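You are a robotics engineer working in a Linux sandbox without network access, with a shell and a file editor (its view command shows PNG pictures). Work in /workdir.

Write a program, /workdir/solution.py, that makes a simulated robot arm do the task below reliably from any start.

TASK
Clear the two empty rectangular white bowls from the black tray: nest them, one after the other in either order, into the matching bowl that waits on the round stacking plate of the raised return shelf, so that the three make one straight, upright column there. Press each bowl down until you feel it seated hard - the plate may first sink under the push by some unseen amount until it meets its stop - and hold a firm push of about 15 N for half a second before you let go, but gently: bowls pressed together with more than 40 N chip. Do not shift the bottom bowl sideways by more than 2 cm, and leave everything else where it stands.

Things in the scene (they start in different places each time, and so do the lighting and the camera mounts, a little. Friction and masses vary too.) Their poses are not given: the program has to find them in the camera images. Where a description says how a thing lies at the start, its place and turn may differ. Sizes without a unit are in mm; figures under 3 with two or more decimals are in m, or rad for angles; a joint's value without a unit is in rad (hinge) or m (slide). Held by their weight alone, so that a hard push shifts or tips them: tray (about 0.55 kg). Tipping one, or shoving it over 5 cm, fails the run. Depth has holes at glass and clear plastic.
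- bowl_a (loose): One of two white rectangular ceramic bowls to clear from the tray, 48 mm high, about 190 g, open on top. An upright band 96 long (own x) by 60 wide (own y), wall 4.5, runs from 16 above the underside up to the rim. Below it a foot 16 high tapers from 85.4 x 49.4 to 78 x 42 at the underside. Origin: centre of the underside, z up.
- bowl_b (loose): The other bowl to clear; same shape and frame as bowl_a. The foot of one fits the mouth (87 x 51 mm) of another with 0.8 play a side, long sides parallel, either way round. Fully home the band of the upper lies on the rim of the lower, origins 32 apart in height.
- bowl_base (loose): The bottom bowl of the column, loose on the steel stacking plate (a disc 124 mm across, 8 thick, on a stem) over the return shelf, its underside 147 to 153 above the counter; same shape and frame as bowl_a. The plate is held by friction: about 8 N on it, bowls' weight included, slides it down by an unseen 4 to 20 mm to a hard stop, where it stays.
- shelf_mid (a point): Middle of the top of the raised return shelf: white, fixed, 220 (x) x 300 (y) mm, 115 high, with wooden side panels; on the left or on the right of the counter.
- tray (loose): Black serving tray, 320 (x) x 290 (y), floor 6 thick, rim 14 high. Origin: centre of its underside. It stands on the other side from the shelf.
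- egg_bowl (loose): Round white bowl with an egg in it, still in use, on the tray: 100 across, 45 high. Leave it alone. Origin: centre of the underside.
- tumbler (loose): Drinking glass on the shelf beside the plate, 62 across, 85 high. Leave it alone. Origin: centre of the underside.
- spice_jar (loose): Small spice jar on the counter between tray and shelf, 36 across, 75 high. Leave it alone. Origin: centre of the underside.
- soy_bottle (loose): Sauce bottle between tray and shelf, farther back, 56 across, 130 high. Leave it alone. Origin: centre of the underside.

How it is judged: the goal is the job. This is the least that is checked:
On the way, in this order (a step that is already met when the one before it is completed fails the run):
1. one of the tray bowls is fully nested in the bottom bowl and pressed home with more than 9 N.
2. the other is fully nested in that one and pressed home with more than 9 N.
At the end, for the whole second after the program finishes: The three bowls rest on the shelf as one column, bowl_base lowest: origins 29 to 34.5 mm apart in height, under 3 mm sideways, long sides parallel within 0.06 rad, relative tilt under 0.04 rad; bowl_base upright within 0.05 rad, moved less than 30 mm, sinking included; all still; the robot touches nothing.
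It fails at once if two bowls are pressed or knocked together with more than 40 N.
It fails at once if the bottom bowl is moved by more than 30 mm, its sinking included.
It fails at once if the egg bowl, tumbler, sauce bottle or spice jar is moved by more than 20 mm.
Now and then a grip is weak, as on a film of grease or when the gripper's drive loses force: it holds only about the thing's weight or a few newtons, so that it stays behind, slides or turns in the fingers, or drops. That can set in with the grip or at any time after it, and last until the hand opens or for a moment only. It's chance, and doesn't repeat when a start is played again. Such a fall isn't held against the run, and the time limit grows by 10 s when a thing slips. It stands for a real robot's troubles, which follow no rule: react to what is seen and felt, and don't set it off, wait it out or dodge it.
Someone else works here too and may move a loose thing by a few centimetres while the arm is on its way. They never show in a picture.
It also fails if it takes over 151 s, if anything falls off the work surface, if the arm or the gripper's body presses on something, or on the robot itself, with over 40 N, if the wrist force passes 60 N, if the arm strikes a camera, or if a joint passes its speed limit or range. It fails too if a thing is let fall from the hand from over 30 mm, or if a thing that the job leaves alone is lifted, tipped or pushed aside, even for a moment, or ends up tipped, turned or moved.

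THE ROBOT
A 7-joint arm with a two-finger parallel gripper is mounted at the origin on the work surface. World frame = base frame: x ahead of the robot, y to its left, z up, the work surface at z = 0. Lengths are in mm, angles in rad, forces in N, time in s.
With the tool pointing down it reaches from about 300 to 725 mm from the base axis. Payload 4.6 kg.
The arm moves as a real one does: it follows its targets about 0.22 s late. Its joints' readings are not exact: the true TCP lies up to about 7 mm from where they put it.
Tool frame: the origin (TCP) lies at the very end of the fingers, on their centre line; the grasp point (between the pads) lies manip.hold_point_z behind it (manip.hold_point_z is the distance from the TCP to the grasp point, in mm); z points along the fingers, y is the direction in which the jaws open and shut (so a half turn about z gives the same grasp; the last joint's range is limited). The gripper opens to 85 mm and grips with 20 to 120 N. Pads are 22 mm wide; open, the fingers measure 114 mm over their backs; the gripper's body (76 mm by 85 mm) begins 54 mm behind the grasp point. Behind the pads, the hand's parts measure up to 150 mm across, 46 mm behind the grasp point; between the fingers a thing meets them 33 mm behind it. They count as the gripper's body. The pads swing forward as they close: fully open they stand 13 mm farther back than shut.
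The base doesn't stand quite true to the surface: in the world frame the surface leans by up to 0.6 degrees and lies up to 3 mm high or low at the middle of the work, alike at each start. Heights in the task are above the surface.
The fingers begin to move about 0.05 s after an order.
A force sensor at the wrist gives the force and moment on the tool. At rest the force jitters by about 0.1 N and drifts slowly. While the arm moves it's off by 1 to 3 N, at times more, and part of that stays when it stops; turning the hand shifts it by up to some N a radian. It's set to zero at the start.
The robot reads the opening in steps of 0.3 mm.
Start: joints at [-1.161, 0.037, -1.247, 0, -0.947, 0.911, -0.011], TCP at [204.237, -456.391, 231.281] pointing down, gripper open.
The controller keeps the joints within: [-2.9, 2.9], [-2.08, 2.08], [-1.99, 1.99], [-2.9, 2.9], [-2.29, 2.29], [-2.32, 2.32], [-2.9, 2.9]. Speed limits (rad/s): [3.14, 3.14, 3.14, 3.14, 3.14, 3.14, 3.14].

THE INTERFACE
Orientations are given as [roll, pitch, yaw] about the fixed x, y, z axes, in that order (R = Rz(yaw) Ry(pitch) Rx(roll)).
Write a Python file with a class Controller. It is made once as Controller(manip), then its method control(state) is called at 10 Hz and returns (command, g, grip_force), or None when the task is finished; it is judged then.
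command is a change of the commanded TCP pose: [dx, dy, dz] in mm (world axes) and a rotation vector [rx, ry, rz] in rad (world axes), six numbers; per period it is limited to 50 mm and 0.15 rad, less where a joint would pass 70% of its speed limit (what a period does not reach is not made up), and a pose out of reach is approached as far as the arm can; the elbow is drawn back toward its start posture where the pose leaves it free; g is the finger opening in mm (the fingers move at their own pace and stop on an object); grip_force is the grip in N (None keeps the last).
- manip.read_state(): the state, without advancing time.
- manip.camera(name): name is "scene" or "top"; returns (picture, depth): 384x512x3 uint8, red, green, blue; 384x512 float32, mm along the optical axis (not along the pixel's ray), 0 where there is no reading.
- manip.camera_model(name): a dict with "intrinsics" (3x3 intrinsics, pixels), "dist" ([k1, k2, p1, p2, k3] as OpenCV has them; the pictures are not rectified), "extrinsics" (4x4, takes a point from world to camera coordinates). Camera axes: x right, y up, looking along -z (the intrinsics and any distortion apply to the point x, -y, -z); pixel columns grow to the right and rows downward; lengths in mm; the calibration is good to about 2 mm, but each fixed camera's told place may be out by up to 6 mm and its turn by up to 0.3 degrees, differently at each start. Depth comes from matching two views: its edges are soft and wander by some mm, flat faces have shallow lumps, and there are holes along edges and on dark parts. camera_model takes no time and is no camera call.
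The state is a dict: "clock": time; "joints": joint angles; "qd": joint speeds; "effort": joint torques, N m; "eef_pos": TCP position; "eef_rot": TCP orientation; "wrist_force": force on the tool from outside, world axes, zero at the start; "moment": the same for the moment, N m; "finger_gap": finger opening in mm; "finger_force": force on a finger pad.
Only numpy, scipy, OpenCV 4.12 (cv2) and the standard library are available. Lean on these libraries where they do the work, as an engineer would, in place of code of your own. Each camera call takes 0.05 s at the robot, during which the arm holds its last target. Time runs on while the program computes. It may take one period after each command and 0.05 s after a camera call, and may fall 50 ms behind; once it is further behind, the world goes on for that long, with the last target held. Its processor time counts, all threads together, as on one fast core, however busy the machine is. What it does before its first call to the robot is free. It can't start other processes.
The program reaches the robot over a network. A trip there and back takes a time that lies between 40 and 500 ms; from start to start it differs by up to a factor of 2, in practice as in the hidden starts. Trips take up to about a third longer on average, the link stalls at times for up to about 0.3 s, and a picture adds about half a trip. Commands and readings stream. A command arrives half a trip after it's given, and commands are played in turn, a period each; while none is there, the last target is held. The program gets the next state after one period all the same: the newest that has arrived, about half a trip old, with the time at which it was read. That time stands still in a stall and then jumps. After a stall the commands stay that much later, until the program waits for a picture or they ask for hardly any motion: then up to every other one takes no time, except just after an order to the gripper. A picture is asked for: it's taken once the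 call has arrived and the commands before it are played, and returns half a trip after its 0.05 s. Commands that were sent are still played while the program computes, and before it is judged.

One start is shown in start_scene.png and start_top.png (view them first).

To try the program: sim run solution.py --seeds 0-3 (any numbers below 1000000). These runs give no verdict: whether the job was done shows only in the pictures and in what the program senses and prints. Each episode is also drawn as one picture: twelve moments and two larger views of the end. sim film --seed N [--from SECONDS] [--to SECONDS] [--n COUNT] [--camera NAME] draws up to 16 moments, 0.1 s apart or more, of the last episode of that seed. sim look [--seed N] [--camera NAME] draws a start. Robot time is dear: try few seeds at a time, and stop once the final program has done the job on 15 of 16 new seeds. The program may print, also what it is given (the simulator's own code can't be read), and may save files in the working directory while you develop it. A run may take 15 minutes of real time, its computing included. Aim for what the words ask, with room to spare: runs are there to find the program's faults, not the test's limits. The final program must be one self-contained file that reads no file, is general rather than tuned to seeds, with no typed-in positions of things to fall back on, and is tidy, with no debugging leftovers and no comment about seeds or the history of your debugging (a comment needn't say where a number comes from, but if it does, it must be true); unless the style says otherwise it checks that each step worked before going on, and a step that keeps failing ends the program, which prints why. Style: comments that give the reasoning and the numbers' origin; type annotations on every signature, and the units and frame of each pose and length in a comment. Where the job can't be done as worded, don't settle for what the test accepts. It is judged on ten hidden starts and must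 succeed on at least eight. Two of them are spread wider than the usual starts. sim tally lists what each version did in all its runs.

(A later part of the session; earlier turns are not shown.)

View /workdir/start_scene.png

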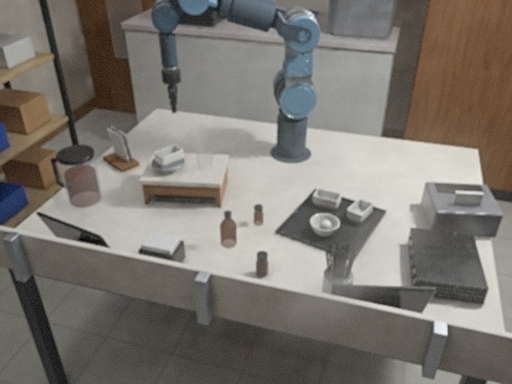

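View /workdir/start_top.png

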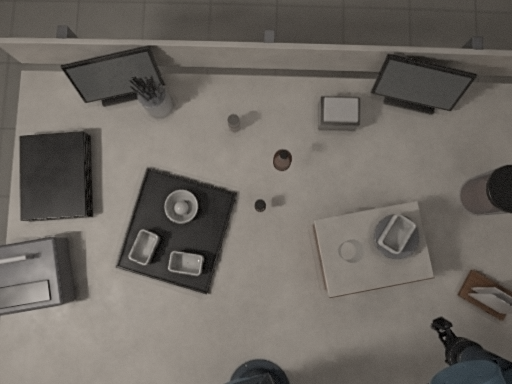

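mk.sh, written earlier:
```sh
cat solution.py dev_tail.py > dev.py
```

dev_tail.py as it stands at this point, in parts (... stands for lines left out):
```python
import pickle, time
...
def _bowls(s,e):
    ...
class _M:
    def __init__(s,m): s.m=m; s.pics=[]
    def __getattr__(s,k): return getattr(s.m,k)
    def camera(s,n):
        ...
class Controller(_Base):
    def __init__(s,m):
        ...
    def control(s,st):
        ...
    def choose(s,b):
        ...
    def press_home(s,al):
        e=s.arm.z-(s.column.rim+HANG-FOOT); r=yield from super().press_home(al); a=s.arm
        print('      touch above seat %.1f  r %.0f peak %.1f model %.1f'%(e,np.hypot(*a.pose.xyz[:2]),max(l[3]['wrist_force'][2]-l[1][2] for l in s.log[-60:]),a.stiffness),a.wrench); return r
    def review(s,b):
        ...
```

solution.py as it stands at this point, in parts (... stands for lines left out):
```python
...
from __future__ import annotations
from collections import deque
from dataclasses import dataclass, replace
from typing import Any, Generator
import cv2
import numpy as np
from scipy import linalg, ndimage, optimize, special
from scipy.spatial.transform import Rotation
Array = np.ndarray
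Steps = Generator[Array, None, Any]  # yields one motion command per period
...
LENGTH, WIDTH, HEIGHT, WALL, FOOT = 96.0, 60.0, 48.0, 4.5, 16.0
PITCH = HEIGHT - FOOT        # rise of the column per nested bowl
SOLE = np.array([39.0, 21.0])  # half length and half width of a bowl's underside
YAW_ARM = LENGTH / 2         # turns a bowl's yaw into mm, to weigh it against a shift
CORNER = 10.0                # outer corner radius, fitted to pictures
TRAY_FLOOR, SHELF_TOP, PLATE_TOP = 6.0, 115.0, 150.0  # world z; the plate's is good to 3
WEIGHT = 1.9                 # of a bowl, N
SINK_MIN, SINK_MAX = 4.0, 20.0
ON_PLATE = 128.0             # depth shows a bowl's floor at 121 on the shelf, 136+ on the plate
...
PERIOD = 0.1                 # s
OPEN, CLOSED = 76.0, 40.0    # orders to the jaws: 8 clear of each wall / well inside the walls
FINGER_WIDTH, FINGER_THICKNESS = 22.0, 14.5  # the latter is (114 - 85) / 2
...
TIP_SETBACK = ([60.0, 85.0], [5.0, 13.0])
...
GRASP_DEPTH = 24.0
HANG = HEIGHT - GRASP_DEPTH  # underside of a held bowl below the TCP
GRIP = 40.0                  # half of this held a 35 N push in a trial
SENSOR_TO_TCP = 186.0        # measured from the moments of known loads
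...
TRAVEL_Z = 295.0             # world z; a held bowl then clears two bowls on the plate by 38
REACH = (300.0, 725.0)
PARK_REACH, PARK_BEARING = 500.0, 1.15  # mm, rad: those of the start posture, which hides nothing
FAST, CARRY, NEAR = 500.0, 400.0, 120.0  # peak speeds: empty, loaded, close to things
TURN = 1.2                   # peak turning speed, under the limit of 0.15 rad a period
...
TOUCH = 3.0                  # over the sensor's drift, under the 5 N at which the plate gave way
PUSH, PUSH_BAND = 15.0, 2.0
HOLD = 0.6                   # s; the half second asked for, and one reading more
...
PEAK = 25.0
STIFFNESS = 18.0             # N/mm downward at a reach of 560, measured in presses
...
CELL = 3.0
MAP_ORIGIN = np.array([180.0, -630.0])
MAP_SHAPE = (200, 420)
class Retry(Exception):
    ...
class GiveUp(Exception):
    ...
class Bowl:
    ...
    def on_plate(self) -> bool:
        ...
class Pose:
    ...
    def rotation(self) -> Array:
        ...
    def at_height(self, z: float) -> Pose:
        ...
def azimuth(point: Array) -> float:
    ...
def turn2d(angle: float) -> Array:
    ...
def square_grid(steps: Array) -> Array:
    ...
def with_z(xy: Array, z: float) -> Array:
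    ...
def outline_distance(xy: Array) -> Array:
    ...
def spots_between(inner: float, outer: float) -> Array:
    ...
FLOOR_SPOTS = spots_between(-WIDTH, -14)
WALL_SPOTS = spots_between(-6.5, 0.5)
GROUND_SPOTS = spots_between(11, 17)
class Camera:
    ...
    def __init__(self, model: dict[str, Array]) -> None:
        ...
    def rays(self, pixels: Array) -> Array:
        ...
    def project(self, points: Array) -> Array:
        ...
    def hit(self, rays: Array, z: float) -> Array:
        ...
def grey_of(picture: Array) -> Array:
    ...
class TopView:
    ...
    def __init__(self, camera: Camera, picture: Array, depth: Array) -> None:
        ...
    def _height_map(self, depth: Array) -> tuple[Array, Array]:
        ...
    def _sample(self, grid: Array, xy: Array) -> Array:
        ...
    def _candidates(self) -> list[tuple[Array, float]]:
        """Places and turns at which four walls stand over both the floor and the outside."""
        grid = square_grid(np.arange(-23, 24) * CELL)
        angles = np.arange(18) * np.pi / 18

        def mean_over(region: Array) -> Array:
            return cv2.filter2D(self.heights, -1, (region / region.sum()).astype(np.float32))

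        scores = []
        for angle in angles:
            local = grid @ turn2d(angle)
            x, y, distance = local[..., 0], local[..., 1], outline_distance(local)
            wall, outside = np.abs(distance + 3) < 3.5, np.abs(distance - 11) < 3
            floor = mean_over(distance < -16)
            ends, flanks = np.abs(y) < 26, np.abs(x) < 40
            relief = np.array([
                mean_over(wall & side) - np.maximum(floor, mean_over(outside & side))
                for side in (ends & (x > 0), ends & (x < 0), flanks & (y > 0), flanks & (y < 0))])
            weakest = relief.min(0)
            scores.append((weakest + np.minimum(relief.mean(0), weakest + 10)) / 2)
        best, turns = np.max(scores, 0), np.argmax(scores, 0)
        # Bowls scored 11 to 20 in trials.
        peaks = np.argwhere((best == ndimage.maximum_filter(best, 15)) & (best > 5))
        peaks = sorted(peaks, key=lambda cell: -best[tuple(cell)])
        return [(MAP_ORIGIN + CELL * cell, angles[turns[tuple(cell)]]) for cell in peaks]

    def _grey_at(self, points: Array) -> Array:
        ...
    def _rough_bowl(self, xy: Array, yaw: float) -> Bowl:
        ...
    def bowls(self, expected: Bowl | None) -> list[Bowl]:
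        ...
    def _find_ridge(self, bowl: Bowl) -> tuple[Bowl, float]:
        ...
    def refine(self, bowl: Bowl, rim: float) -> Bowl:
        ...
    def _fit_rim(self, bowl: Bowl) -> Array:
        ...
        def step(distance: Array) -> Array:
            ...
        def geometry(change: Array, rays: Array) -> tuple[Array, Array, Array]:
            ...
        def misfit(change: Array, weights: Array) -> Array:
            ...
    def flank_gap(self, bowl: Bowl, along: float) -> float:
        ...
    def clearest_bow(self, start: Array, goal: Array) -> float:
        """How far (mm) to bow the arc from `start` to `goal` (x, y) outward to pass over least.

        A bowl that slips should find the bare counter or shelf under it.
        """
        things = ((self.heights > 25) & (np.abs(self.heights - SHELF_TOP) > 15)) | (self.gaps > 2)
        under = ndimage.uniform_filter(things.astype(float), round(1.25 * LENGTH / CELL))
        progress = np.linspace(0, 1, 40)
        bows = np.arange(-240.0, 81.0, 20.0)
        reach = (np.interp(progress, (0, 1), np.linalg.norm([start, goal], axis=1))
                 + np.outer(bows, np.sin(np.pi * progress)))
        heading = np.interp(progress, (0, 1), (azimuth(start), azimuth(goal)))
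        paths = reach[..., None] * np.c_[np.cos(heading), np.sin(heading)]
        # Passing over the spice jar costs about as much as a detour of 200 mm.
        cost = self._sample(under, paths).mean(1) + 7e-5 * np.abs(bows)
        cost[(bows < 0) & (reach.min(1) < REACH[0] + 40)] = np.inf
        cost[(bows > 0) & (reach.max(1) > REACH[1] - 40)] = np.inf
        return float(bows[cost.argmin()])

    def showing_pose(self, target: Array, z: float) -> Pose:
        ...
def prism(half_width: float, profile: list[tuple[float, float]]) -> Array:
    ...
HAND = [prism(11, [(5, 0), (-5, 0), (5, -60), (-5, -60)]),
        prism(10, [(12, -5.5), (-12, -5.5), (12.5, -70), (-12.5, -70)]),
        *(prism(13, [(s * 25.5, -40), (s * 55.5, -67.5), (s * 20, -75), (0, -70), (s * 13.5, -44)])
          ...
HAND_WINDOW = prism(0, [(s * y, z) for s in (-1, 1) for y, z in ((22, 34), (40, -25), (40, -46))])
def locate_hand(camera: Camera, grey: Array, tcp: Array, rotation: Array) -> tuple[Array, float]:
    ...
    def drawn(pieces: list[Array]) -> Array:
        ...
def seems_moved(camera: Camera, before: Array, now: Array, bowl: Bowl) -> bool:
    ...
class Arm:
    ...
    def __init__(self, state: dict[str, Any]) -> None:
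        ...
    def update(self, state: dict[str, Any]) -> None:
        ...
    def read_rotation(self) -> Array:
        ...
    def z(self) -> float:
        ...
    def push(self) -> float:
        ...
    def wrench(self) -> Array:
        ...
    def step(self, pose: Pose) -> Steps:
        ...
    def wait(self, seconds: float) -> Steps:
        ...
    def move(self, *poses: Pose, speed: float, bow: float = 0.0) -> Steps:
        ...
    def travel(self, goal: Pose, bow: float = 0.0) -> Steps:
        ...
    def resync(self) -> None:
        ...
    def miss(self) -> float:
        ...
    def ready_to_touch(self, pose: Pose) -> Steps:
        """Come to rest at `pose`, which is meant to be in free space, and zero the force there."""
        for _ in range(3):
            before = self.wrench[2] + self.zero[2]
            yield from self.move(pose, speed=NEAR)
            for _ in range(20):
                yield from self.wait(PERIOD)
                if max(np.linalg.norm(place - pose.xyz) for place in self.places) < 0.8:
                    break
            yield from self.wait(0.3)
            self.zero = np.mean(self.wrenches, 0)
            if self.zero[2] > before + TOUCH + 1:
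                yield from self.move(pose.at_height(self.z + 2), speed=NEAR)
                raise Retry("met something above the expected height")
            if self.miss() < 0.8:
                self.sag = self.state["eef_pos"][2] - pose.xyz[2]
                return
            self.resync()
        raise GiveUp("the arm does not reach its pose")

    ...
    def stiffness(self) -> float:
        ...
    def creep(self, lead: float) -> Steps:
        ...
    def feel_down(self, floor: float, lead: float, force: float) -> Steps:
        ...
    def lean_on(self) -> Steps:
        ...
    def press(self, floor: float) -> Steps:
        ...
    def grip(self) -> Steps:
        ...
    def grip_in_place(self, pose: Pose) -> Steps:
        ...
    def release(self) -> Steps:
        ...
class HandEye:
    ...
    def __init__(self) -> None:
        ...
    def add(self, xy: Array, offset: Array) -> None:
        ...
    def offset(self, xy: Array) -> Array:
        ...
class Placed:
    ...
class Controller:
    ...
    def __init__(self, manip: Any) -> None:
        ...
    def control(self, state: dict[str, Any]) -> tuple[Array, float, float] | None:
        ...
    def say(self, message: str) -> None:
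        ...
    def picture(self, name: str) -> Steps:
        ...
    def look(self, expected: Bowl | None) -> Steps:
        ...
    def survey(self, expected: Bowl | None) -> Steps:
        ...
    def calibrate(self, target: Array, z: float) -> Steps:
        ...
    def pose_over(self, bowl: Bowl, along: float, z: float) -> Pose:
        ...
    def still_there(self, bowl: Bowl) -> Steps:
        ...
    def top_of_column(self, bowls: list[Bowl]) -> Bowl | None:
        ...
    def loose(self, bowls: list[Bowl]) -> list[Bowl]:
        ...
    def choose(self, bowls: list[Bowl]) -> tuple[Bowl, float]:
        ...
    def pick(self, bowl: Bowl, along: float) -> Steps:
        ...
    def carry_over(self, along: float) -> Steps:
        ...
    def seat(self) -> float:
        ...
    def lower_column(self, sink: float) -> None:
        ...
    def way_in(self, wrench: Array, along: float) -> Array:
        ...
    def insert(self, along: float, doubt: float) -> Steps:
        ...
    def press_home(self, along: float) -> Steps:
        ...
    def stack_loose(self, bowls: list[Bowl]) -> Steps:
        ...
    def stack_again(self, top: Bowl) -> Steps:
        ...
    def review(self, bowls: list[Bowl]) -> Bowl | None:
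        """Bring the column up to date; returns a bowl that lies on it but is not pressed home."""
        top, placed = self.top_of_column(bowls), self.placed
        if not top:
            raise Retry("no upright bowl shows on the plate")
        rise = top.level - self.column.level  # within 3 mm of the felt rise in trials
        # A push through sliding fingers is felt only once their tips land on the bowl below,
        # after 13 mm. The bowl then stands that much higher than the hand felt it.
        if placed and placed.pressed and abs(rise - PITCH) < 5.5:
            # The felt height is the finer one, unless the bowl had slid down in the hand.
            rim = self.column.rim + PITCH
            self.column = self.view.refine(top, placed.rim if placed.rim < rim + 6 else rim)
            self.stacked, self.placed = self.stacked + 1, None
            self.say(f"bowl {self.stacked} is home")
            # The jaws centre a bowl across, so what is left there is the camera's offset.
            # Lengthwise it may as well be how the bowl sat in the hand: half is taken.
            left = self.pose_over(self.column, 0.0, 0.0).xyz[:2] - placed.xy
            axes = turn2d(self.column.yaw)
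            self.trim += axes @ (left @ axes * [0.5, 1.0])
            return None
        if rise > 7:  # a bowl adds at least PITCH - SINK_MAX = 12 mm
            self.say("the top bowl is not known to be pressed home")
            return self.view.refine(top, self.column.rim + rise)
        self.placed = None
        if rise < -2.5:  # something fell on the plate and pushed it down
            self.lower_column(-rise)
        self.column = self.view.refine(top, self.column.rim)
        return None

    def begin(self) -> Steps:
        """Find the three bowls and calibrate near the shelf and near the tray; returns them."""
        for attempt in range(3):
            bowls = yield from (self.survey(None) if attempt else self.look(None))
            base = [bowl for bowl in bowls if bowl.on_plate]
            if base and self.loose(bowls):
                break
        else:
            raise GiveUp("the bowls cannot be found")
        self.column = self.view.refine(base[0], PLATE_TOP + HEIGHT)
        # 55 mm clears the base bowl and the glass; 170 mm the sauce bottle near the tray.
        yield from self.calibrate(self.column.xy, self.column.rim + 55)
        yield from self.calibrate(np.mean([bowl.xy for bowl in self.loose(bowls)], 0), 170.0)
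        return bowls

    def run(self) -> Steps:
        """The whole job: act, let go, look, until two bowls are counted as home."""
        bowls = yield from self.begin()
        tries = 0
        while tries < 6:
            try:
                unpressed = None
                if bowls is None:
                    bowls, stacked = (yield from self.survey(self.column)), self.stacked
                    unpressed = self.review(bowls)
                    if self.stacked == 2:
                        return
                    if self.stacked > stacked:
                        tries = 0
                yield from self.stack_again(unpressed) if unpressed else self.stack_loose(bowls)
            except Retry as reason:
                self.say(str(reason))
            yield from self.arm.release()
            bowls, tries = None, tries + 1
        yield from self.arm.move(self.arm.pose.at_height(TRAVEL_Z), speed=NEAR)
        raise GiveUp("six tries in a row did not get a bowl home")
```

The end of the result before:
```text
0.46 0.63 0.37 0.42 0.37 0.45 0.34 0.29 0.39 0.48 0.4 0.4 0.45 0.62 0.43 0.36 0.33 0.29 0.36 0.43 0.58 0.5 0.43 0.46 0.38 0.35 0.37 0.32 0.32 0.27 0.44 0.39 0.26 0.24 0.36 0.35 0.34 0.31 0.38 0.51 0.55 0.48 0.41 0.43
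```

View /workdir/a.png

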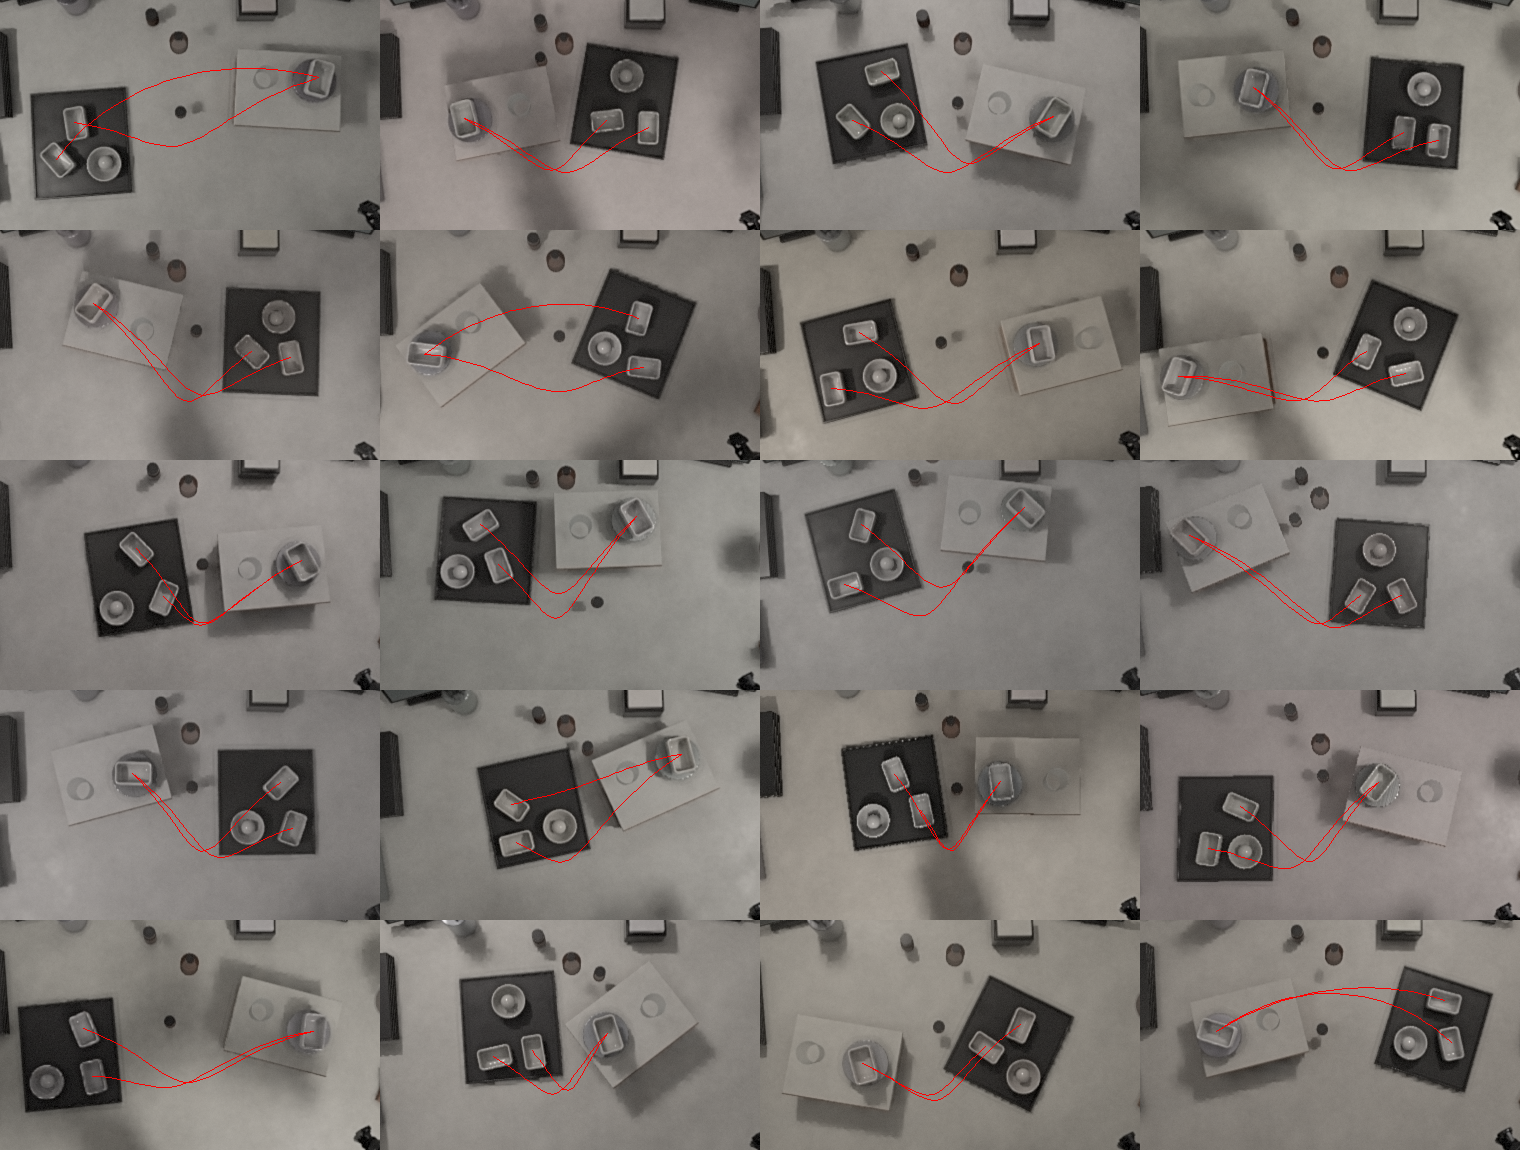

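```bash
cd /workdir; python3 - <<'E'
s=open('solution.py').read()
def rep(a,b,n=1):
    global s
    assert s.count(a)==n,(a,s.count(a)); s=s.replace(a,b)
rep('''        # Passing over the spice jar costs about as much as a detour of 200 mm.
        cost = self._sample(under, paths).mean(1) + 7e-5 * np.abs(bows)
''','''        # The spice jar covers a twelfth of that window, so it is worth a detour of 250 mm.
        strides = np.linalg.norm(np.diff(paths, axis=1), axis=-1)
        cost = ((self._sample(under, paths[:, 1:]) + 0.04) * strides).sum(1)
''')
rep("2 * bows]","3 * bows]")
open('solution.py','w').write(s)
E
awk 'length>100{print FILENAME": "FNR}' solution.py; cat solution.py | sed -n '1,110p;395,900p'
```

```text
solution.py: 778
solution.py: 848
"""Nest the two rectangular bowls from the tray into the bowl on the stacking plate.

The foot of a bowl finds the mouth below only within 4.5 mm a side ((87 - 78) / 2), while
the top camera and the arm may disagree by 20 mm. So the program
  1. finds the bowls in the top camera: roughly by depth, finely by the rim in the picture;
  2. shows the fingertips to that camera near the shelf and near the tray, which measures
     the disagreement at both places;
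  3. carries a bowl over, feels its way in (a foot that lands on the rim shows in the wrist
     moment which way to go) and presses it home;
  4. looks again, and counts the bowl only if the column grew by what the hand felt.
After a slip, a drop or a bowl that was moved, it backs off, looks and goes on from there.

Units: mm, rad, N, s. Frames:
  world  the robot's base frame as the joint readings give it; the counter is at z = 0.
  seen   the world frame as the top camera's told pose gives it; seen x, y = world x, y
         plus the locally measured offset.
  tool   origin at the TCP, z along the fingers, y along the jaws' travel.
  bowl   origin at the centre of the rim, x along the long side, z up.
"""
from __future__ import annotations

from collections import deque
from dataclasses import dataclass, replace
from typing import Any, Generator

import cv2
import numpy as np
from scipy import linalg, ndimage, optimize, special
from scipy.spatial.transform import Rotation

Array = np.ndarray
Steps = Generator[Array, None, Any]  # yields one motion command per period

# ---- The things, from the task's description (mm) ----
LENGTH, WIDTH, HEIGHT, WALL, FOOT = 96.0, 60.0, 48.0, 4.5, 16.0
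PITCH = HEIGHT - FOOT        # rise of the column per nested bowl
SOLE = np.array([39.0, 21.0])  # half length and half width of a bowl's underside
YAW_ARM = LENGTH / 2         # turns a bowl's yaw into mm, to weigh it against a shift
CORNER = 10.0                # outer corner radius, fitted to pictures
TRAY_FLOOR, SHELF_TOP, PLATE_TOP = 6.0, 115.0, 150.0  # world z; the plate's is good to 3
WEIGHT = 1.9                 # of a bowl, N
SINK_MIN, SINK_MAX = 4.0, 20.0
ON_PLATE = 128.0             # depth shows a bowl's floor at 121 on the shelf, 136+ on the plate

# ---- The hand (mm, N) ----
PERIOD = 0.1                 # s
OPEN, CLOSED = 76.0, 40.0    # orders to the jaws: 8 clear of each wall / well inside the walls
FINGER_WIDTH, FINGER_THICKNESS = 22.0, 14.5  # the latter is (114 - 85) / 2
# The tips swing back on an arc as the jaws open: openings, and the tips behind the TCP there.
TIP_SETBACK = ([60.0, 85.0], [5.0, 13.0])
# TCP below the rim. Gripping, the tips stand about 5 back, so they cover 19 of the band's
# 32 and stay 13 clear of the rim of the bowl below.
GRASP_DEPTH = 24.0
HANG = HEIGHT - GRASP_DEPTH  # underside of a held bowl below the TCP
GRIP = 40.0                  # half of this held a 35 N push in a trial
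SENSOR_TO_TCP = 186.0        # measured from the moments of known loads

# ---- Motion (mm, mm/s, rad/s) ----
TRAVEL_Z = 295.0             # world z; a held bowl then clears two bowls on the plate by 38
REACH = (300.0, 725.0)
PARK_REACH, PARK_BEARING = 500.0, 1.15  # mm, rad: those of the start posture, which hides nothing
FAST, CARRY, NEAR = 500.0, 400.0, 120.0  # peak speeds: empty, loaded, close to things
TURN = 1.2                   # peak turning speed, under the limit of 0.15 rad a period

# ---- Touch (N, mm) ----
TOUCH = 3.0                  # over the sensor's drift, under the 5 N at which the plate gave way
PUSH, PUSH_BAND = 15.0, 2.0
HOLD = 0.6                   # s; the half second asked for, and one reading more
# The arm is a spring between its target and the contact. A force is reported about 0.75 s
# after the order that caused it, too late to stop on, so the force is bounded beforehand:
# the target never leads the last reading by more than PEAK / stiffness.
PEAK = 25.0
STIFFNESS = 18.0             # N/mm downward at a reach of 560, measured in presses

# ---- The height map (seen frame, mm): covers the arm's reach in front of it ----
CELL = 3.0
MAP_ORIGIN = np.array([180.0, -630.0])
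MAP_SHAPE = (200, 420)


class Retry(Exception):
    """A step went wrong in a way that a fresh look may mend."""


class GiveUp(Exception):
    """The job cannot be finished."""


@dataclass
class Bowl:
    """An upright bowl as the top camera shows it."""
    xy: Array     # centre of the rim, seen frame, mm
    yaw: float    # direction of the long side, rad
    rim: float    # world z of the rim, mm
    level: float  # its inner floor above the counter by depth, mm; good for differences

    @property
    def on_plate(self) -> bool:
        """Whether it stands higher than it could on the shelf."""
        return self.level > ON_PLATE


@dataclass
class Pose:
    """A pose of the TCP."""
    xyz: Array         # world frame, mm
    yaw: float         # turn of tool x about world z, rad, within a quarter turn of the azimuth
    lean: float = 0.0  # tilt of the hand toward the base, in the arm's own plane, rad

    def rotation(self) -> Array:
        progress = np.linspace(0, 1, 40)
        bows = np.arange(-240.0, 81.0, 20.0)
        reach = (np.interp(progress, (0, 1), np.linalg.norm([start, goal], axis=1))
                 + np.outer(bows, np.sin(np.pi * progress)))
        heading = np.interp(progress, (0, 1), (azimuth(start), azimuth(goal)))
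        paths = reach[..., None] * np.c_[np.cos(heading), np.sin(heading)]
        # The spice jar covers a twelfth of that window, so it is worth a detour of 250 mm.
        strides = np.linalg.norm(np.diff(paths, axis=1), axis=-1)
        cost = ((self._sample(under, paths[:, 1:]) + 0.04) * strides).sum(1)
        cost[(bows < 0) & (reach.min(1) < REACH[0] + 40)] = np.inf
        cost[(bows > 0) & (reach.max(1) > REACH[1] - 40)] = np.inf
        return float(bows[cost.argmin()])

    def showing_pose(self, target: Array, z: float) -> Pose:
        """A pose at world z, near `target` (x, y), that shows the dark fingers on a light ground.

        Pointing down, the hand is hidden by the wrist. It leans toward the base, as that
        leaves the joints, and so their errors, closest to what they are at work.
        """
        spots = target + square_grid(np.arange(-260.0, 261.0, 10.0)).reshape(-1, 2)
        reach = np.linalg.norm(spots, axis=1)
        spots = spots[(reach > 545) & (reach < 720)]  # closer in, the lean folds the elbow shut
        darkest = ndimage.minimum_filter(cv2.blur(self.grey, (3, 3)), 31)
        pixels = self.camera.project(with_z(spots, z))
        light = ndimage.map_coordinates(darkest, pixels.T[::-1], order=0) / self.counter_grey
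        cost = np.linalg.norm(spots - target, axis=1) + 1000 * np.maximum(0, 0.75 - light)
        xyz = np.r_[spots[cost.argmin()], z]
        sight = self.camera.centre - xyz
        slant = np.arctan2(-sight[:2] @ xyz[:2] / np.linalg.norm(xyz[:2]), sight[2])
        return Pose(xyz, azimuth(xyz), 0.5 + slant)  # 0.5 rad off the line of sight


def prism(half_width: float, profile: list[tuple[float, float]]) -> Array:
    """Corners (tool frame, mm) of a y-z profile drawn out both ways along x."""
    return np.array([(x, y, z) for x in (-half_width, half_width) for y, z in profile], float)


# The end of the shut hand as convex pieces, fitted to pictures: pads, fingers, two links.
HAND = [prism(11, [(5, 0), (-5, 0), (5, -60), (-5, -60)]),
        prism(10, [(12, -5.5), (-12, -5.5), (12.5, -70), (-12.5, -70)]),
        *(prism(13, [(s * 25.5, -40), (s * 55.5, -67.5), (s * 20, -75), (0, -70), (s * 13.5, -44)])
          for s in (-1, 1))]
HAND_WINDOW = prism(0, [(s * y, z) for s in (-1, 1) for y, z in ((22, 34), (40, -25), (40, -46))])


def locate_hand(camera: Camera, grey: Array, tcp: Array, rotation: Array) -> tuple[Array, float]:
    """Offset (seen less world x, y; mm) of the shut hand at world `tcp`, and the match (0..1)."""
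    zoom, half, search = 5, 20, 13  # in pixels of about 2.5 mm: searches 32 mm each way
    centre = camera.project(tcp)
    patch = cv2.getRectSubPix(grey, (2 * (half + search),) * 2, tuple(centre))
    light = np.percentile(patch[search:-search, search:-search], 85)
    patch = cv2.resize(patch, None, fx=zoom, fy=zoom, interpolation=cv2.INTER_CUBIC)
    patch = np.clip(patch, 0.4 * light, 0.8 * light)  # flattens glints and soft shadows

    def drawn(pieces: list[Array]) -> Array:
        canvas = np.zeros((2 * half * zoom,) * 2, np.uint8)
        for piece in pieces:
            corners = (camera.project(piece @ rotation.T + tcp) - centre + half) * zoom - 0.5
            cv2.fillConvexPoly(canvas, cv2.convexHull(np.rint(16 * corners).astype(np.int32)),
                               255, cv2.LINE_AA, 4)
        return canvas.astype(np.float32) / 255

    template = cv2.GaussianBlur(1 - drawn(HAND), None, 0.45 * zoom)
    match = cv2.matchTemplate(patch, template, cv2.TM_CCOEFF_NORMED, mask=drawn([HAND_WINDOW]))
    _, score, _, place = cv2.minMaxLoc(np.where(np.abs(match) <= 1, match, 0))
    pixel = centre + np.array(place) / zoom - search
    return camera.hit(camera.rays(pixel), tcp[2]) - tcp[:2], score


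def seems_moved(camera: Camera, before: Array, now: Array, bowl: Bowl) -> bool:
    """Whether a bowl's front has left its place between two grey scene pictures."""
    centre = tuple(camera.project(np.r_[bowl.xy, bowl.rim - HEIGHT / 2]))
    details = []
    for grey in (before, now):
        shade = np.log(cv2.getRectSubPix(grey, (61, 45), centre) + 10)
        # Only fine detail is compared, as the arm casts soft shadows.
        details.append(cv2.GaussianBlur(shade, None, 0.7) - cv2.GaussianBlur(shade, None, 2.0))
    top, left = 17, 18  # a window of 14 x 25 pixels, below the hovering hand
    match = cv2.matchTemplate(details[1], details[0][top:top + 14, left:left + 25],
                              cv2.TM_CCOEFF_NORMED)
    # In trials a bowl that stayed matched in place by 0.68 or more, even in the hand's shadow.
    return bool(match[top, left] < max(0.55, match.max() - 0.05))


# ======================================== Moving ========================================

class Arm:
    """The arm's target pose, its jaws and its sense of touch."""

    def __init__(self, state: dict[str, Any]) -> None:
        self.state = state
        self.pose = Pose(np.array(state["eef_pos"]), float(state["eef_rot"][2]))
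        self.rotation = self.read_rotation()  # the orientation commanded so far
        self.jaws = 0.0                       # ordered opening, mm
        self.opening = OPEN                   # how far they may open where they are, mm
        self.holding = False
        self.wrenches: deque[Array] = deque(maxlen=4)  # latest forces (N), moments (N mm)
        self.zero = np.zeros(6)
        self.places: deque[Array] = deque(maxlen=3)    # latest TCP readings, world frame, mm
        self.sag = 0.0                        # z read less z commanded when free, mm

    def update(self, state: dict[str, Any]) -> None:
        """Take in a new reading."""
        self.state = state
        self.places.append(np.array(state["eef_pos"]))
        self.wrenches.append(np.r_[state["wrist_force"], 1000 * np.asarray(state["moment"])])

    def read_rotation(self) -> Array:
        """Tool-to-world matrix by the last reading."""
        return Rotation.from_euler("xyz", self.state["eef_rot"]).as_matrix()

    @property
    def z(self) -> float:
        """World z (mm) of the TCP by the last reading."""
        return float(self.state["eef_pos"][2] - self.sag)

    @property
    def push(self) -> float:
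        """Latest upward force on the tool since it was zeroed, N."""
        return float(self.wrenches[-1][2] - self.zero[2])

    @property
    def wrench(self) -> Array:
        """Averaged force (N) and moment (N mm) since the tool was zeroed, world axes."""
        return np.mean(self.wrenches, 0) - self.zero

    def step(self, pose: Pose) -> Steps:
        """Command a pose for one period. The jaws close further if the bowl has gone."""
        if self.holding and self.state["finger_gap"] < WIDTH - 6:
            self.holding = False
            raise Retry("the bowl slipped out of the fingers")
        rotation = pose.rotation()
        command = np.r_[pose.xyz - self.pose.xyz,
                        Rotation.from_matrix(rotation @ self.rotation.T).as_rotvec()]
        self.pose, self.rotation = pose, rotation
        yield command

    def wait(self, seconds: float) -> Steps:
        """Hold the target."""
        for _ in range(round(seconds / PERIOD)):
            yield from self.step(self.pose)

    def move(self, *poses: Pose, speed: float, bow: float = 0.0) -> Steps:
        """Go through poses at a peak speed in mm/s, on arcs about the base axis.

        Each leg begins in the last quarter of the one before, which rounds the corners.
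        The leg that swings farthest is bowed outward by `bow` mm.
        """
        nodes = np.array([(np.hypot(*p.xyz[:2]), azimuth(p.xyz), p.xyz[2], p.yaw, p.lean)
                          for p in (self.pose, *poses)])
        legs = np.diff(nodes, axis=0)
        bows = bow * np.eye(len(legs))[np.abs(legs[:, 1]).argmax()]
        lengths = np.linalg.norm(
            np.c_[legs[:, 0], legs[:, 1] * nodes[1:, 0], legs[:, 2], 3 * bows], axis=1)
        turns = np.maximum(np.linalg.norm(legs[:, 3:], axis=1), np.abs(legs[:, 1]))
        # A smoothstep peaks at 1.5 times its mean speed; 1 m/s^2 is gentle on a weak grip.
        times = np.max([1.5 * lengths / speed, 1.5 * turns / TURN,
                        np.sqrt(6 * lengths / 1000)], 0) + 0.01
        overlaps = 0.25 * np.minimum(times[:-1], times[1:])
        starts = np.r_[0, np.cumsum(times[:-1] - overlaps)]
        for tick in range(1, int(np.ceil((starts[-1] + times[-1]) / PERIOD)) + 1):
            done = np.clip((tick * PERIOD - starts) / times, 0, 1)
            progress = done ** 2 * (3 - 2 * done)
            reach, heading, z, yaw, lean = nodes[0] + progress @ legs
            reach += bows @ np.sin(np.pi * progress)
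            yield from self.step(Pose(np.r_[turn2d(heading)[:, 0] * reach, z], yaw, lean))

    def travel(self, goal: Pose, bow: float = 0.0) -> Steps:
        """Go up, across at the travel height (bowed outward by `bow` mm), and down to `goal`."""
        yield from self.move(self.pose.at_height(TRAVEL_Z), goal.at_height(TRAVEL_Z), goal,
                             speed=CARRY if self.holding else FAST, bow=bow)

    def resync(self) -> None:
        """At rest, adopt the reading as the target: motion cut off at a limit is not made up."""
        self.pose = replace(self.pose, xyz=np.array(self.state["eef_pos"]))
        self.rotation, self.sag = self.read_rotation(), 0.0

    def miss(self) -> float:
        """Distance (mm) of the reading from the target; a free arm rests within 0.4."""
        return float(np.linalg.norm(self.state["eef_pos"] - self.pose.xyz))
< truncated lines 293-322 >
...m self.step(self.pose.at_height(float(np.clip(self.z - lead, z - 0.6, z))))

    def feel_down(self, floor: float, lead: float, force: float) -> Steps:
        """Creep down until `force` (N) is felt (returns True) or to world z `floor` (False)."""
        for _ in range(500):
            if self.push > force or self.z < floor:
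                return self.z >= floor
            yield from self.creep(lead)
        raise GiveUp("the arm does not go down")

    def lean_on(self) -> Steps:
        """Rest lightly on what was just touched; returns the wrench under that load.

        Also returns how far (mm) the thing gave way meanwhile.
        """
        touched = lowest = self.z
        loaded = [self.wrenches[-1]]
        yield from self.step(self.pose.at_height(touched - 7.0 / self.stiffness))
        for _ in range(11):
            lowest = min(lowest, self.z)
            if self.push > TOUCH:  # a plate that gives way soon takes the load off
                loaded.append(self.wrenches[-1])
            yield from self.wait(PERIOD)
        return np.mean(loaded, 0) - self.zero, touched - lowest

    def press(self, floor: float) -> Steps:
        """Press down and hold PUSH; returns False if it gives way down to world z `floor`."""
        for _ in range(8):
            # 10 N is clear of the 8 N at which the plate slides, so this ends at its stop.
            if self.push < 10:
                if not (yield from self.feel_down(floor, PEAK / self.stiffness, 10.0)):
                    return False
                # The orders under way will add force; draw back to the lead that PUSH needs.
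                target = self.z - 0.75 * PUSH / self.stiffness
            else:
                target = self.pose.xyz[2] - (PUSH - self.push) / self.stiffness
            yield from self.step(self.pose.at_height(target))
            yield from self.wait(1.0)  # the answer to that order is in by then
            since = self.state["clock"]
            while abs(self.push - PUSH) < PUSH_BAND:
                if self.state["clock"] - since >= HOLD:
                    return self.z >= floor
                yield from self.wait(PERIOD)
        return False

    def grip(self) -> Steps:
        """Close on a bowl; check that the jaws stop at its width and squeeze as ordered."""
        for _ in range(3):
            self.jaws = CLOSED
            for _ in range(25):
                yield from self.wait(PERIOD)
                if self.state["finger_gap"] < WIDTH + 2:
                    break
            yield from self.wait(0.3)
            if abs(self.state["finger_gap"] - WIDTH) > 4:
                raise Retry(f"the jaws stopped at {self.state['finger_gap']:.0f} mm")
            if self.state["finger_force"] > 0.7 * GRIP:
                self.holding = True
                return
            yield from self.release()
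        raise Retry("the jaws do not squeeze")

    def grip_in_place(self, pose: Pose) -> Steps:
        """Grip a bowl that rests in the column. `push` then counts its weight as well."""
        yield from self.ready_to_touch(pose)
        self.zero[2] -= WEIGHT
        yield from self.grip()

    def release(self) -> Steps:
        """Take any load off, open, and wait until the jaws are clear."""
        self.holding = False
        if self.push > TOUCH and self.miss() < 5:
            yield from self.step(self.pose.at_height(self.z))
            yield from self.wait(0.2)
        self.jaws = self.opening
        for _ in range(25):
            if self.state["finger_gap"] > self.opening - 2:
                return
            yield from self.wait(PERIOD)
        raise GiveUp("the jaws do not open")


# ======================================== The job ========================================

class HandEye:
    """The top camera's offset (seen less world x, y; mm) over the counter.

    A camera that is told a little off in place, height and turn shifts, scales and turns
    the plan. With points as complex numbers that is a straight line, fixed by two samples.
    """

    def __init__(self) -> None:
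        self.samples: list[tuple[complex, complex]] = []  # world place and the offset there

    def add(self, xy: Array, offset: Array) -> None:
        """Take in the offset measured on the leaning hand at world x, y."""
        place = complex(*xy)
        # Against 24 bowls set down, the leaning hand showed 2 mm too near the base.
        self.samples.append((place, complex(*offset) + 2.0 * place / abs(place)))

    def offset(self, xy: Array) -> Array:
        """The offset at seen x, y."""
        (a, at_a), (b, at_b) = self.samples
        # The added 80 mm keeps two samples that lie close together from giving a wild slope.
        slope = (at_b - at_a) * np.conj(b - a) / (abs(b - a) ** 2 + 80.0 ** 2)
        value = (at_a + at_b) / 2 + slope * (complex(*xy) - (a + b) / 2)
        return np.array([value.real, value.imag])


@dataclass
class Placed:
    """What the hand felt of a bowl that it seated and let go."""
    xy: Array      # where it held the bowl's centre, world frame, mm
    rim: float     # world z of the bowl's rim, mm
    pressed: bool  # whether the full push was reached and held


class Controller:
    """Runs the job as a generator that yields one command per period."""

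    def __init__(self, manip: Any) -> None:
        self.manip = manip
        self.top_camera = Camera(manip.camera_model("top"))
        self.scene_camera = Camera(manip.camera_model("scene"))
        self.arm = Arm(manip.read_state())
        self.hand_eye = HandEye()
        self.trim = np.zeros(2)   # further offset at the column, learnt from the first bowl, mm
        self.view: TopView        # the last survey
        self.scene: Array         # the scene camera's grey picture at that survey
        self.column: Bowl         # the uppermost bowl known to be home
        self.placed: Placed | None = None  # a bowl seated on that one but not counted yet
        self.stacked = 0          # bowls counted as home
        self.sunk = False         # whether the plate may have used up some of its travel
        self.alarms: list[Array] = []  # seen x, y (mm) of bowls that seemed to have moved
        self.job = self.run()

    def control(self, state: dict[str, Any]) -> tuple[Array, float, float] | None:
        """One period: the motion command (mm, rad; world axes), the opening (mm), the grip (N)."""
        self.arm.update(state)
        try:
            return next(self.job), self.arm.jaws, GRIP
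        except GiveUp as reason:
            self.say(f"giving up: {reason}")
        except StopIteration:
            self.say("done: three bowls stand in one column")
        return None

    def say(self, message: str) -> None:
        """Print a line with the robot's time."""
        print(f"{self.arm.state['clock']:6.1f} s  {message}")

    # ---- Looking ----

    def picture(self, name: str) -> Steps:
        """Let the arm come to rest (it lags by 0.22 s); returns a picture and its depth."""
        yield from self.arm.wait(0.4)
        images = self.manip.camera(name)
        self.arm.update(self.manip.read_state())
        if self.arm.miss() > 0.8 and np.abs(self.arm.state["qd"]).max() < 0.02:
            self.arm.resync()
        return images

    def look(self, expected: Bowl | None) -> Steps:
        """Take both cameras' pictures from where the arm is; returns the bowls in sight."""
        top = yield from self.picture("top")
        self.scene = grey_of(self.manip.camera("scene")[0])
        self.view = TopView(self.top_camera, *top)
        return self.view.bowls(expected)

    def survey(self, expected: Bowl | None) -> Steps:
        """Swing the arm out of the cameras' way and look; returns the bowls in sight."""
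        heading = azimuth(self.arm.pose.xyz)
        # To the nearer side. If it is there already, that look was no use: try the other.
        heading = np.copysign(PARK_BEARING, heading * (PARK_BEARING - 0.02 - abs(heading)))
        yield from self.arm.travel(Pose(np.r_[PARK_REACH * turn2d(heading)[:, 0], TRAVEL_Z], heading))
        return (yield from self.look(expected))

    def calibrate(self, target: Array, z: float) -> Steps:
        """Measure the top camera's offset near `target` (seen x, y), the TCP at world z (mm)."""
        for higher in (0.0, 20.0, 40.0):  # another height brings another background
            yield from self.arm.travel(self.view.showing_pose(target, z + higher))
            picture, _ = yield from self.picture("top")
            tcp = np.array(self.arm.state["eef_pos"])
            offset, score = locate_hand(self.top_camera, grey_of(picture), tcp,
                                        self.arm.read_rotation())
            self.say(f"camera offset {offset.round(1)} mm, match {score:.2f}")
            if score > 0.85:  # on a light ground the match was 0.93 to 0.99 in trials
                self.hand_eye.add(tcp[:2], offset)
                return
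        raise GiveUp("the fingers cannot be made out in the top camera")

    def pose_over(self, bowl: Bowl, along: float, z: float) -> Pose:
        """The hand at world z (mm) over a bowl, jaws across it, `along` mm out in tool x."""
        xy = bowl.xy - self.hand_eye.offset(bowl.xy) - (self.trim if bowl.on_plate else 0.0)
        heading = azimuth(xy)
        yaw = heading + (bowl.yaw - heading + np.pi / 2) % np.pi - np.pi / 2
        return Pose(np.r_[xy + along * turn2d(yaw)[:, 0], z], yaw)

    def still_there(self, bowl: Bowl) -> Steps:
        """Whether a bowl is where it was surveyed. From above, the arm now hides it."""
        picture, _ = yield from self.picture("scene")
        if not seems_moved(self.scene_camera, self.scene, grey_of(picture), bowl):
            return True
        # A second alarm at one place is a shadow: a survey has found the bowl there since.
        if any(np.linalg.norm(bowl.xy - xy) < 4 for xy in self.alarms):
            return True
        self.alarms.append(bowl.xy)
        return False

    def top_of_column(self, bowls: list[Bowl]) -> Bowl | None:
        """The bowl that shows on the plate, which is 124 mm across."""
        return next((bowl for bowl in bowls if bowl.on_plate
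                     and np.linalg.norm(bowl.xy - self.column.xy) < 62), None)

    def loose(self, bowls: list[Bowl]) -> list[Bowl]:
        """The clearest of the bowls off the plate, no more than are still to be stacked."""
        return [bowl for bowl in bowls if not bowl.on_plate][:2 - self.stacked]

    # ---- Handling ----

    def choose(self, bowls: list[Bowl]) -> tuple[Bowl, float]:
        """The loose bowl with most room for the fingers, and where in tool x (mm) to grip it."""
        options = []
        for rough in self.loose(bowls):
            if REACH[0] - 20 < np.linalg.norm(rough.xy) < REACH[1] + 20:  # seen may be 20 out
                bowl = self.view.refine(rough, rough.rim)
                bowl.yaw = self.pose_over(bowl, 0.0, 0.0).yaw  # so that bowl x is tool x
                for along in (0.0, -8.0, 8.0, -16.0, 16.0, -24.0, 24.0):
                    # A gap of 24 leaves 4.5 mm on each side of a finger. Off the middle a weak
                    # grip lets the bowl turn, so that is only done for want of room.
                    gap = self.view.flank_gap(bowl, along)
                    options.append((min(gap, 24.0) + 0.01 * gap - 0.2 * abs(along), bowl, along))
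        if not options:
            raise Retry("no loose bowl stands upright within reach")
        _, bowl, along = max(options, key=lambda option: option[0])
        return bowl, along

    def pick(self, bowl: Bowl, along: float) -> Steps:
        """Grip a bowl across its band, `along` mm out in tool x."""
        arm = self.arm
        grasp = self.pose_over(bowl, along, bowl.rim - GRASP_DEPTH)
        # In a narrow gap the finger goes down its middle, but 3.5 mm (three times the usual
        # aiming error) clear of the bowl.
        clearance = (self.view.flank_gap(bowl, along) - FINGER_THICKNESS) / 2
        arm.jaws = arm.opening = OPEN if bowl.on_plate else min(OPEN, WIDTH + 2 * max(clearance, 3.5))
        yield from arm.travel(grasp.at_height(bowl.rim + 50))
        if not (yield from self.still_there(bowl)):
            raise Retry("the bowl seems to have been moved")
        # The tips creep past the height of the rims, where they could land on one (the egg
        # bowl's is 3 lower). Only the wrist's 60 N is at stake here, so the lead is longer,
        # and a touch must show above the 3 N by which motion upsets the sensor.
        arm.zero = arm.wrenches[-1].copy()
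        tips_at_rim = bowl.rim - np.interp(arm.opening, *TIP_SETBACK)
        yield from arm.move(grasp.at_height(tips_at_rim + 2), speed=NEAR)
        if (yield from arm.feel_down(tips_at_rim - 3.5, 1.5 * PEAK / arm.stiffness, 2 * TOUCH)):
            raise Retry("a finger landed on something")
        yield from arm.move(grasp, speed=NEAR)
        yield from arm.wait(0.3)
        yield from arm.grip()
        arm.opening = OPEN

    def carry_over(self, along: float) -> Steps:
        """Bring the held bowl over the column, and see that the column has stayed put."""
        for _ in range(3):
            # High enough for a bowl that has slid down in the fingers to clear the rim.
            goal = self.pose_over(self.column, along, self.column.rim + HANG + 40)
            yield from self.arm.travel(
                goal, self.view.clearest_bow(self.arm.pose.xyz[:2], goal.xyz[:2]))
            if (yield from self.still_there(self.column)):
                return
            self.say("the column seems to have been moved")
            top = self.top_of_column((yield from self.survey(self.column)))
            if top:
                self.column = self.view.refine(top, self.column.rim)
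        raise GiveUp("the column does not stay put")

    @property
    def seat(self) -> float:
        """World z (mm) of the TCP when the held bowl is home in the column."""
        return self.column.rim + HANG - FOOT

    def lower_column(self, sink: float) -> None:
        """Note that the plate went down by `sink` mm. After the first bowl it is at its stop."""
        if self.stacked == 0:
            self.sunk = True
            self.column.rim -= sink
            self.column.level -= sink

    def way_in(self, wrench: Array, along: float) -> Array:
        """From the wrench of a foot that is caught, the shift (world x, y; mm) that frees it."""
        force, moment = np.split(wrench, 2)
        sideways = np.linalg.norm(force[:2])
        if sideways > 0.5 * force[2]:  # on the taper, which pushes toward the middle
            return 2.5 * force[:2] / sideways
        # On the rim: the foot bears with the edge that overhangs the mouth. Solve
        # moment = lever x force for the lever's x, y, its depth being that of the underside.
        lever = (np.array([-moment[1], moment[0]]) - (SENSOR_TO_TCP + HANG) * force[:2]) / force[2]
```

```bash
cd /workdir; python3 - <<'E'
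s=open('solution.py').read()
def rep(a,b,n=1):
    global s
    assert s.count(a)==n,(a,s.count(a)); s=s.replace(a,b)
def between(a,b,new):
    global s
    i=s.index(a); j=s.index(b,i) if b else len(s); s=s[:i]+new+s[j:]
between("        darkest = ndimage","        sight =",'''        # The fingers stay 35 mm over all that is within 90 mm. Depth misses the glass, so
        # it is taken to stand anywhere on the shelf.
        tall = self.heights + GLASS_HEIGHT * (np.abs(self.heights - SHELF_TOP) < 15)
        tall = ndimage.maximum_filter(tall, round(2 * 90 / CELL))
        spots = np.c_[spots, np.maximum(z, self._sample(tall, spots) + 35)]
        darkest = ndimage.minimum_filter(cv2.blur(self.grey, (3, 3)), 31)
        pixels = self.camera.project(spots)
        light = ndimage.map_coordinates(darkest, pixels.T[::-1], order=0) / self.counter_grey
        cost = np.linalg.norm(spots - np.r_[target, z], axis=1) + 1000 * np.maximum(0, 0.75 - light)
        xyz = spots[cost.argmin()]
''')
rep('''"""A pose at world z, near `target` (x, y), that shows the dark fingers on a light ground.''','''"""A pose near `target` (x, y), at z or above, that shows the fingers on a light ground.''')
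rep("WEIGHT = 1.9 ","GLASS_HEIGHT = 85.0\nWEIGHT = 1.9 ")
rep("ON_PLATE = 128.0             # depth shows a bowl's floor at 121 on the shelf, 136+ on the plate","ON_PLATE = 128.0             # a bowl's inner floor is at 121 on the shelf, 133+ on the plate")
rep("SOLE = np.array([39.0, 21.0])  # half length and half width of a bowl's underside","SOLE = np.array([39.0, 21.0])  # half length and half width of a bowl's underside")
rep("        # 55 mm clears the base bowl and the glass; 170 mm the sauce bottle near the tray.\n","        # Near the working heights, but well clear of the base bowl and of the 130 mm bottle.\n")
rep("# Bowls scored 11 to 20 in trials.","# Single bowls scored 11 to 20 in trials.")
rep("on a light ground the match was 0.93 to 0.99 in trials","a light ground mostly gave 0.93 to 0.99 in trials")
rep("# within 3 mm of the felt rise in trials","# agreed with the felt rise to about 3 mm in trials")
rep("""        yield from self.arm.travel(Pose(np.r_[PARK_REACH * turn2d(heading)[:, 0], TRAVEL_Z], heading))
""","""        park = Pose(np.r_[PARK_REACH * turn2d(heading)[:, 0], TRAVEL_Z], heading)
        yield from self.arm.travel(park)
""")
rep("""        arm.jaws = arm.opening = OPEN if bowl.on_plate else min(OPEN, WIDTH + 2 * max(clearance, 3.5))
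""","""        arm.jaws = arm.opening = min(OPEN, WIDTH + 2 * max(clearance, 3.5))
""")
rep("""    @property
    def wrench(self) -> Array:
        \"\"\"Averaged force (N) and moment (N mm) since the tool was zeroed, world axes.\"\"\"
        return np.mean(self.wrenches, 0) - self.zero

""","")
rep("before = self.wrench[2] + self.zero[2]","before = np.mean(self.wrenches, 0)[2]")
rep("""        self.zero = np.zeros(6)
""","""        self.zero = np.zeros(6)               # those with nothing touched, world axes
""")
rep("""         plus the locally measured offset.""","""         plus the offset measured on the fingertips.""")
rep("""                yield from self.stack_again(unpressed) if unpressed else self.stack_loose(bowls)
""","""                if unpressed:
                    yield from self.stack_again(unpressed)
                else:
                    yield from self.stack_loose(bowls)
""")
open('solution.py','w').write(s)
s=open('dev_tail.py').read(); open('dev_tail.py','w').write(s.replace(",a.wrench)",")"))
E
awk 'length>100{print FILENAME": "FNR}' solution.py; sh mk.sh
cat > t5.py <<'E'
import solution as S, pickle,glob,numpy as np
np.set_printoptions(precision=0,suppress=True)
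for f in sorted(glob.glob('data/r_*'))[8:]:
    d=pickle.load(open(f,'rb')); v=S.TopView(S.Camera(d['top']),*d['pics'][0][1]); B=v.bowls(None)
    g=[b for b in B if b.on_plate][0]; t=np.mean([b.xy for b in B if not b.on_plate],0)
    print(g.xy,v.showing_pose(g.xy,253).xyz,t,v.showing_pose(t,170).xyz, v.flank_gap(v.refine(g,198),0))
E
OMP_NUM_THREADS=1 python3 t5.py
mk(){ (cat dev.py; echo "MODE,WHICH,DIST='$2',$3,$4"; cat inj.py) > $1.py; }
mk i1 off 0 0; mk i4 slid 1 0
for p in "i1 26" "i4 27"; do set -- $p; echo == $1; sim run $1.py --seeds $2 | grep -v -e printed; done
```

```text
[613. 239.] [573. 199. 253.] [ 486. -258.] [ 456. -408.  170.] 36.0
[445. 368.] [435. 368. 253.] [ 496. -232.] [ 436. -362.  170.] 36.0
[ 503. -246.] [ 503. -326.  253.] [479. 303.] [449. 423. 170.] 36.0
[413. 412.] [333. 432. 253.] [ 451. -159.] [ 441. -349.  170.] 17.0
[ 526. -309.] [ 556. -349.  253.] [489. 105.] [659. 165. 170.] 36.0
[ 656. -188.] [ 666. -228.  253.] [597. 226.] [577. 396. 170.] 36.0
[ 678. -206.] [ 628. -156.  253.] [568. 287.] [508. 407. 170.] 36.0
[586. 390.] [636. 320. 253.] [ 436. -142.] [ 456. -302.  170.] 36.0
[568. 167.] [568. 237. 253.] [ 496. -268.] [ 496. -368.  170.] 36.0
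[ 636. -301.] [ 606. -301.  253.] [464. 170.] [474. 280. 170.] 36.0
[ 545. -128.] [ 585. -208.  253.] [521. 134.] [481. 334. 170.] 36.0
[ 570. -141.] [ 530. -151.  253.] [450. 296.] [450. 446. 170.] 36.0
[ 497. -357.] [ 497. -357.  253.] [442. 272.] [532. 132. 170.] 36.0
[498. -94.] [ 558. -144.  253.] [452. 170.] [452. 330. 170.] 36.0
[443. 215.] [473. 275. 253.] [ 518. -175.] [608. -25. 170.] 36.0
[486. 294.] [536. 254. 253.] [ 536. -364.] [ 506. -484.  170.] 36.0
[ 455. -241.] [ 545. -241.  253.] [495. 226.] [525. 366. 170.] 36.0
[430. 267.] [430. 347. 253.] [ 378. -234.] [ 378. -394.  170.] 36.0
== i1
seed 26: ran (133.46 s, 3.23 s of it while the program computed)
  peaks (forces smoothed over 0.04 s; joint_speed as a share of its limit): {'wrist_N': 18.99, 'joint_speed': 0.62}
          bowls [(633, -305, 2.07, 54, 12.1), (512, -317, 2.97, 54, 15.7), (612, 340, 0.65, 198, 157.7)]
       7.5 s  camera offset [-11.8  -4.6] mm, match 0.93
      12.0 s  camera offset [-15.1   8.5] mm, match 0.96
          choose [ 634.2  -306.31] -1.08 0.0 gap 36.0
    INJECT off
      29.6 s  the foot is caught 13.2 mm above its seat
      46.0 s  push 13.6 N after giving way by 11.3 mm
          touch above seat -2.4  r 715 peak 20.5 model 12.5
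          bowls [(512, -317, -0.17, 54, 15.2), (613, 346, 0.65, 213, 173.4)]
      50.2 s  bowl 1 is home
          rise-32 -2.0 resid [-0.34  7.16] column moved [3.16 3.98] dyaw -0.013
          choose [ 512.86 -317.51] -0.17 0.0 gap 36.0
    INJECT off
      69.2 s  met something above the expected height
          bowls [(616, 339, 0.7, 258, 226.0)]
      72.7 s  the top bowl is not known to be pressed home
          rise-32 20.5 resid None column moved [-1.81 -7.17] dyaw 0.026
      81.5 s  the jaws stopped at 40 mm
          bowls [(616, 339, 0.65, 258, 225.1)]
      85.2 s  the top bowl is not known to be pressed home
          rise-32 19.6 resid None column moved [-1.47 -7.06] dyaw 0.024
      93.8 s  the jaws stopped at 40 mm
          bowls [(616, 339, 0.7, 258, 224.8)]
      97.4 s  the top bowl is not known to be pressed home
          rise-32 19.4 resid None column moved [-1.3  -7.02] dyaw 0.030
     106.0 s  the jaws stopped at 40 mm
          bowls [(616, 339, 0.7, 257, 225.9)]
     109.7 s  the top bowl is not known to be pressed home
          rise-32 20.5 resid None column moved [-1.59 -7.  ] dyaw 0.032
     118.2 s  the jaws stopped at 40 mm
          bowls [(616, 339, 0.67, 258, 226.2)]
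     121.9 s  the top bowl is not known to be pressed home
          rise-32 20.7 resid None column moved [-1.93 -7.41] dyaw 0.020
     130.4 s  the jaws stopped at 40 mm
     131.8 s  giving up: six tries in a row did not get a bowl home
           /workdir/data/r_1799222826974.pkl
seed 26 drawn, picture: /workdir/pics/film_37_26.png
1 run
== i4
seed 27: ran (97.01 s, 1.41 s of it while the program computed)
  peaks (forces smoothed over 0.04 s; joint_speed as a share of its limit): {'wrist_N': 28.26, 'joint_speed': 0.34}
          bowls [(475, -286, 0.45, 198, 156.5), (516, 157, 0.1, 54, 9.7), (673, 230, 1.55, 54, 12.2)]
       5.5 s  camera offset [-0.5  1. ] mm, match 0.97
      10.1 s  camera offset [-3.7 -7.9] mm, match 0.98
          choose [515.17 157.27] 0.09 0.0 gap 36.0
    INJECT shallow
      29.4 s  the foot is caught 11.5 mm above its seat
      32.3 s  the foot is in the mouth: the bowl hangs low in the fingers
          bowls [(473, -284, 0.43, 225, 183.2), (673, 229, 1.55, 54, 12.1)]
      36.8 s  the top bowl is not known to be pressed home
          rise-32 -2.7 resid None column moved [0.73 2.35] dyaw 0.004
      52.3 s  push 14.4 N after giving way by 8.8 mm
          touch above seat -0.3  r 550 peak 29.6 model 18.5
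          bowls [(474, -284, 0.44, 217, 174.6), (673, 230, 1.55, 54, 11.5)]
      57.1 s  bowl 1 is home
          rise-32 0.2 resid [-0.43 -0.75] column moved [-0.34 -1.09] dyaw 0.001
          choose [672.77 230.35] 1.55 0.0 gap 36.0
      89.8 s  push 14.1 N after giving way by 0.1 mm
          touch above seat 2.2  r 551 peak 18.6 model 18.5
          bowls [(476, -285, 0.45, 250, 208.5)]
      94.4 s  bowl 2 is home
          rise-32 1.9 resid [1.37 0.22] column moved [ 1.41 -0.2 ] dyaw 0.002
      94.4 s  done: three bowls stand in one column
           /workdir/data/r_1799223108107.pkl
seed 27 drawn, picture: /workdir/pics/film_38_27.png
1 run
```

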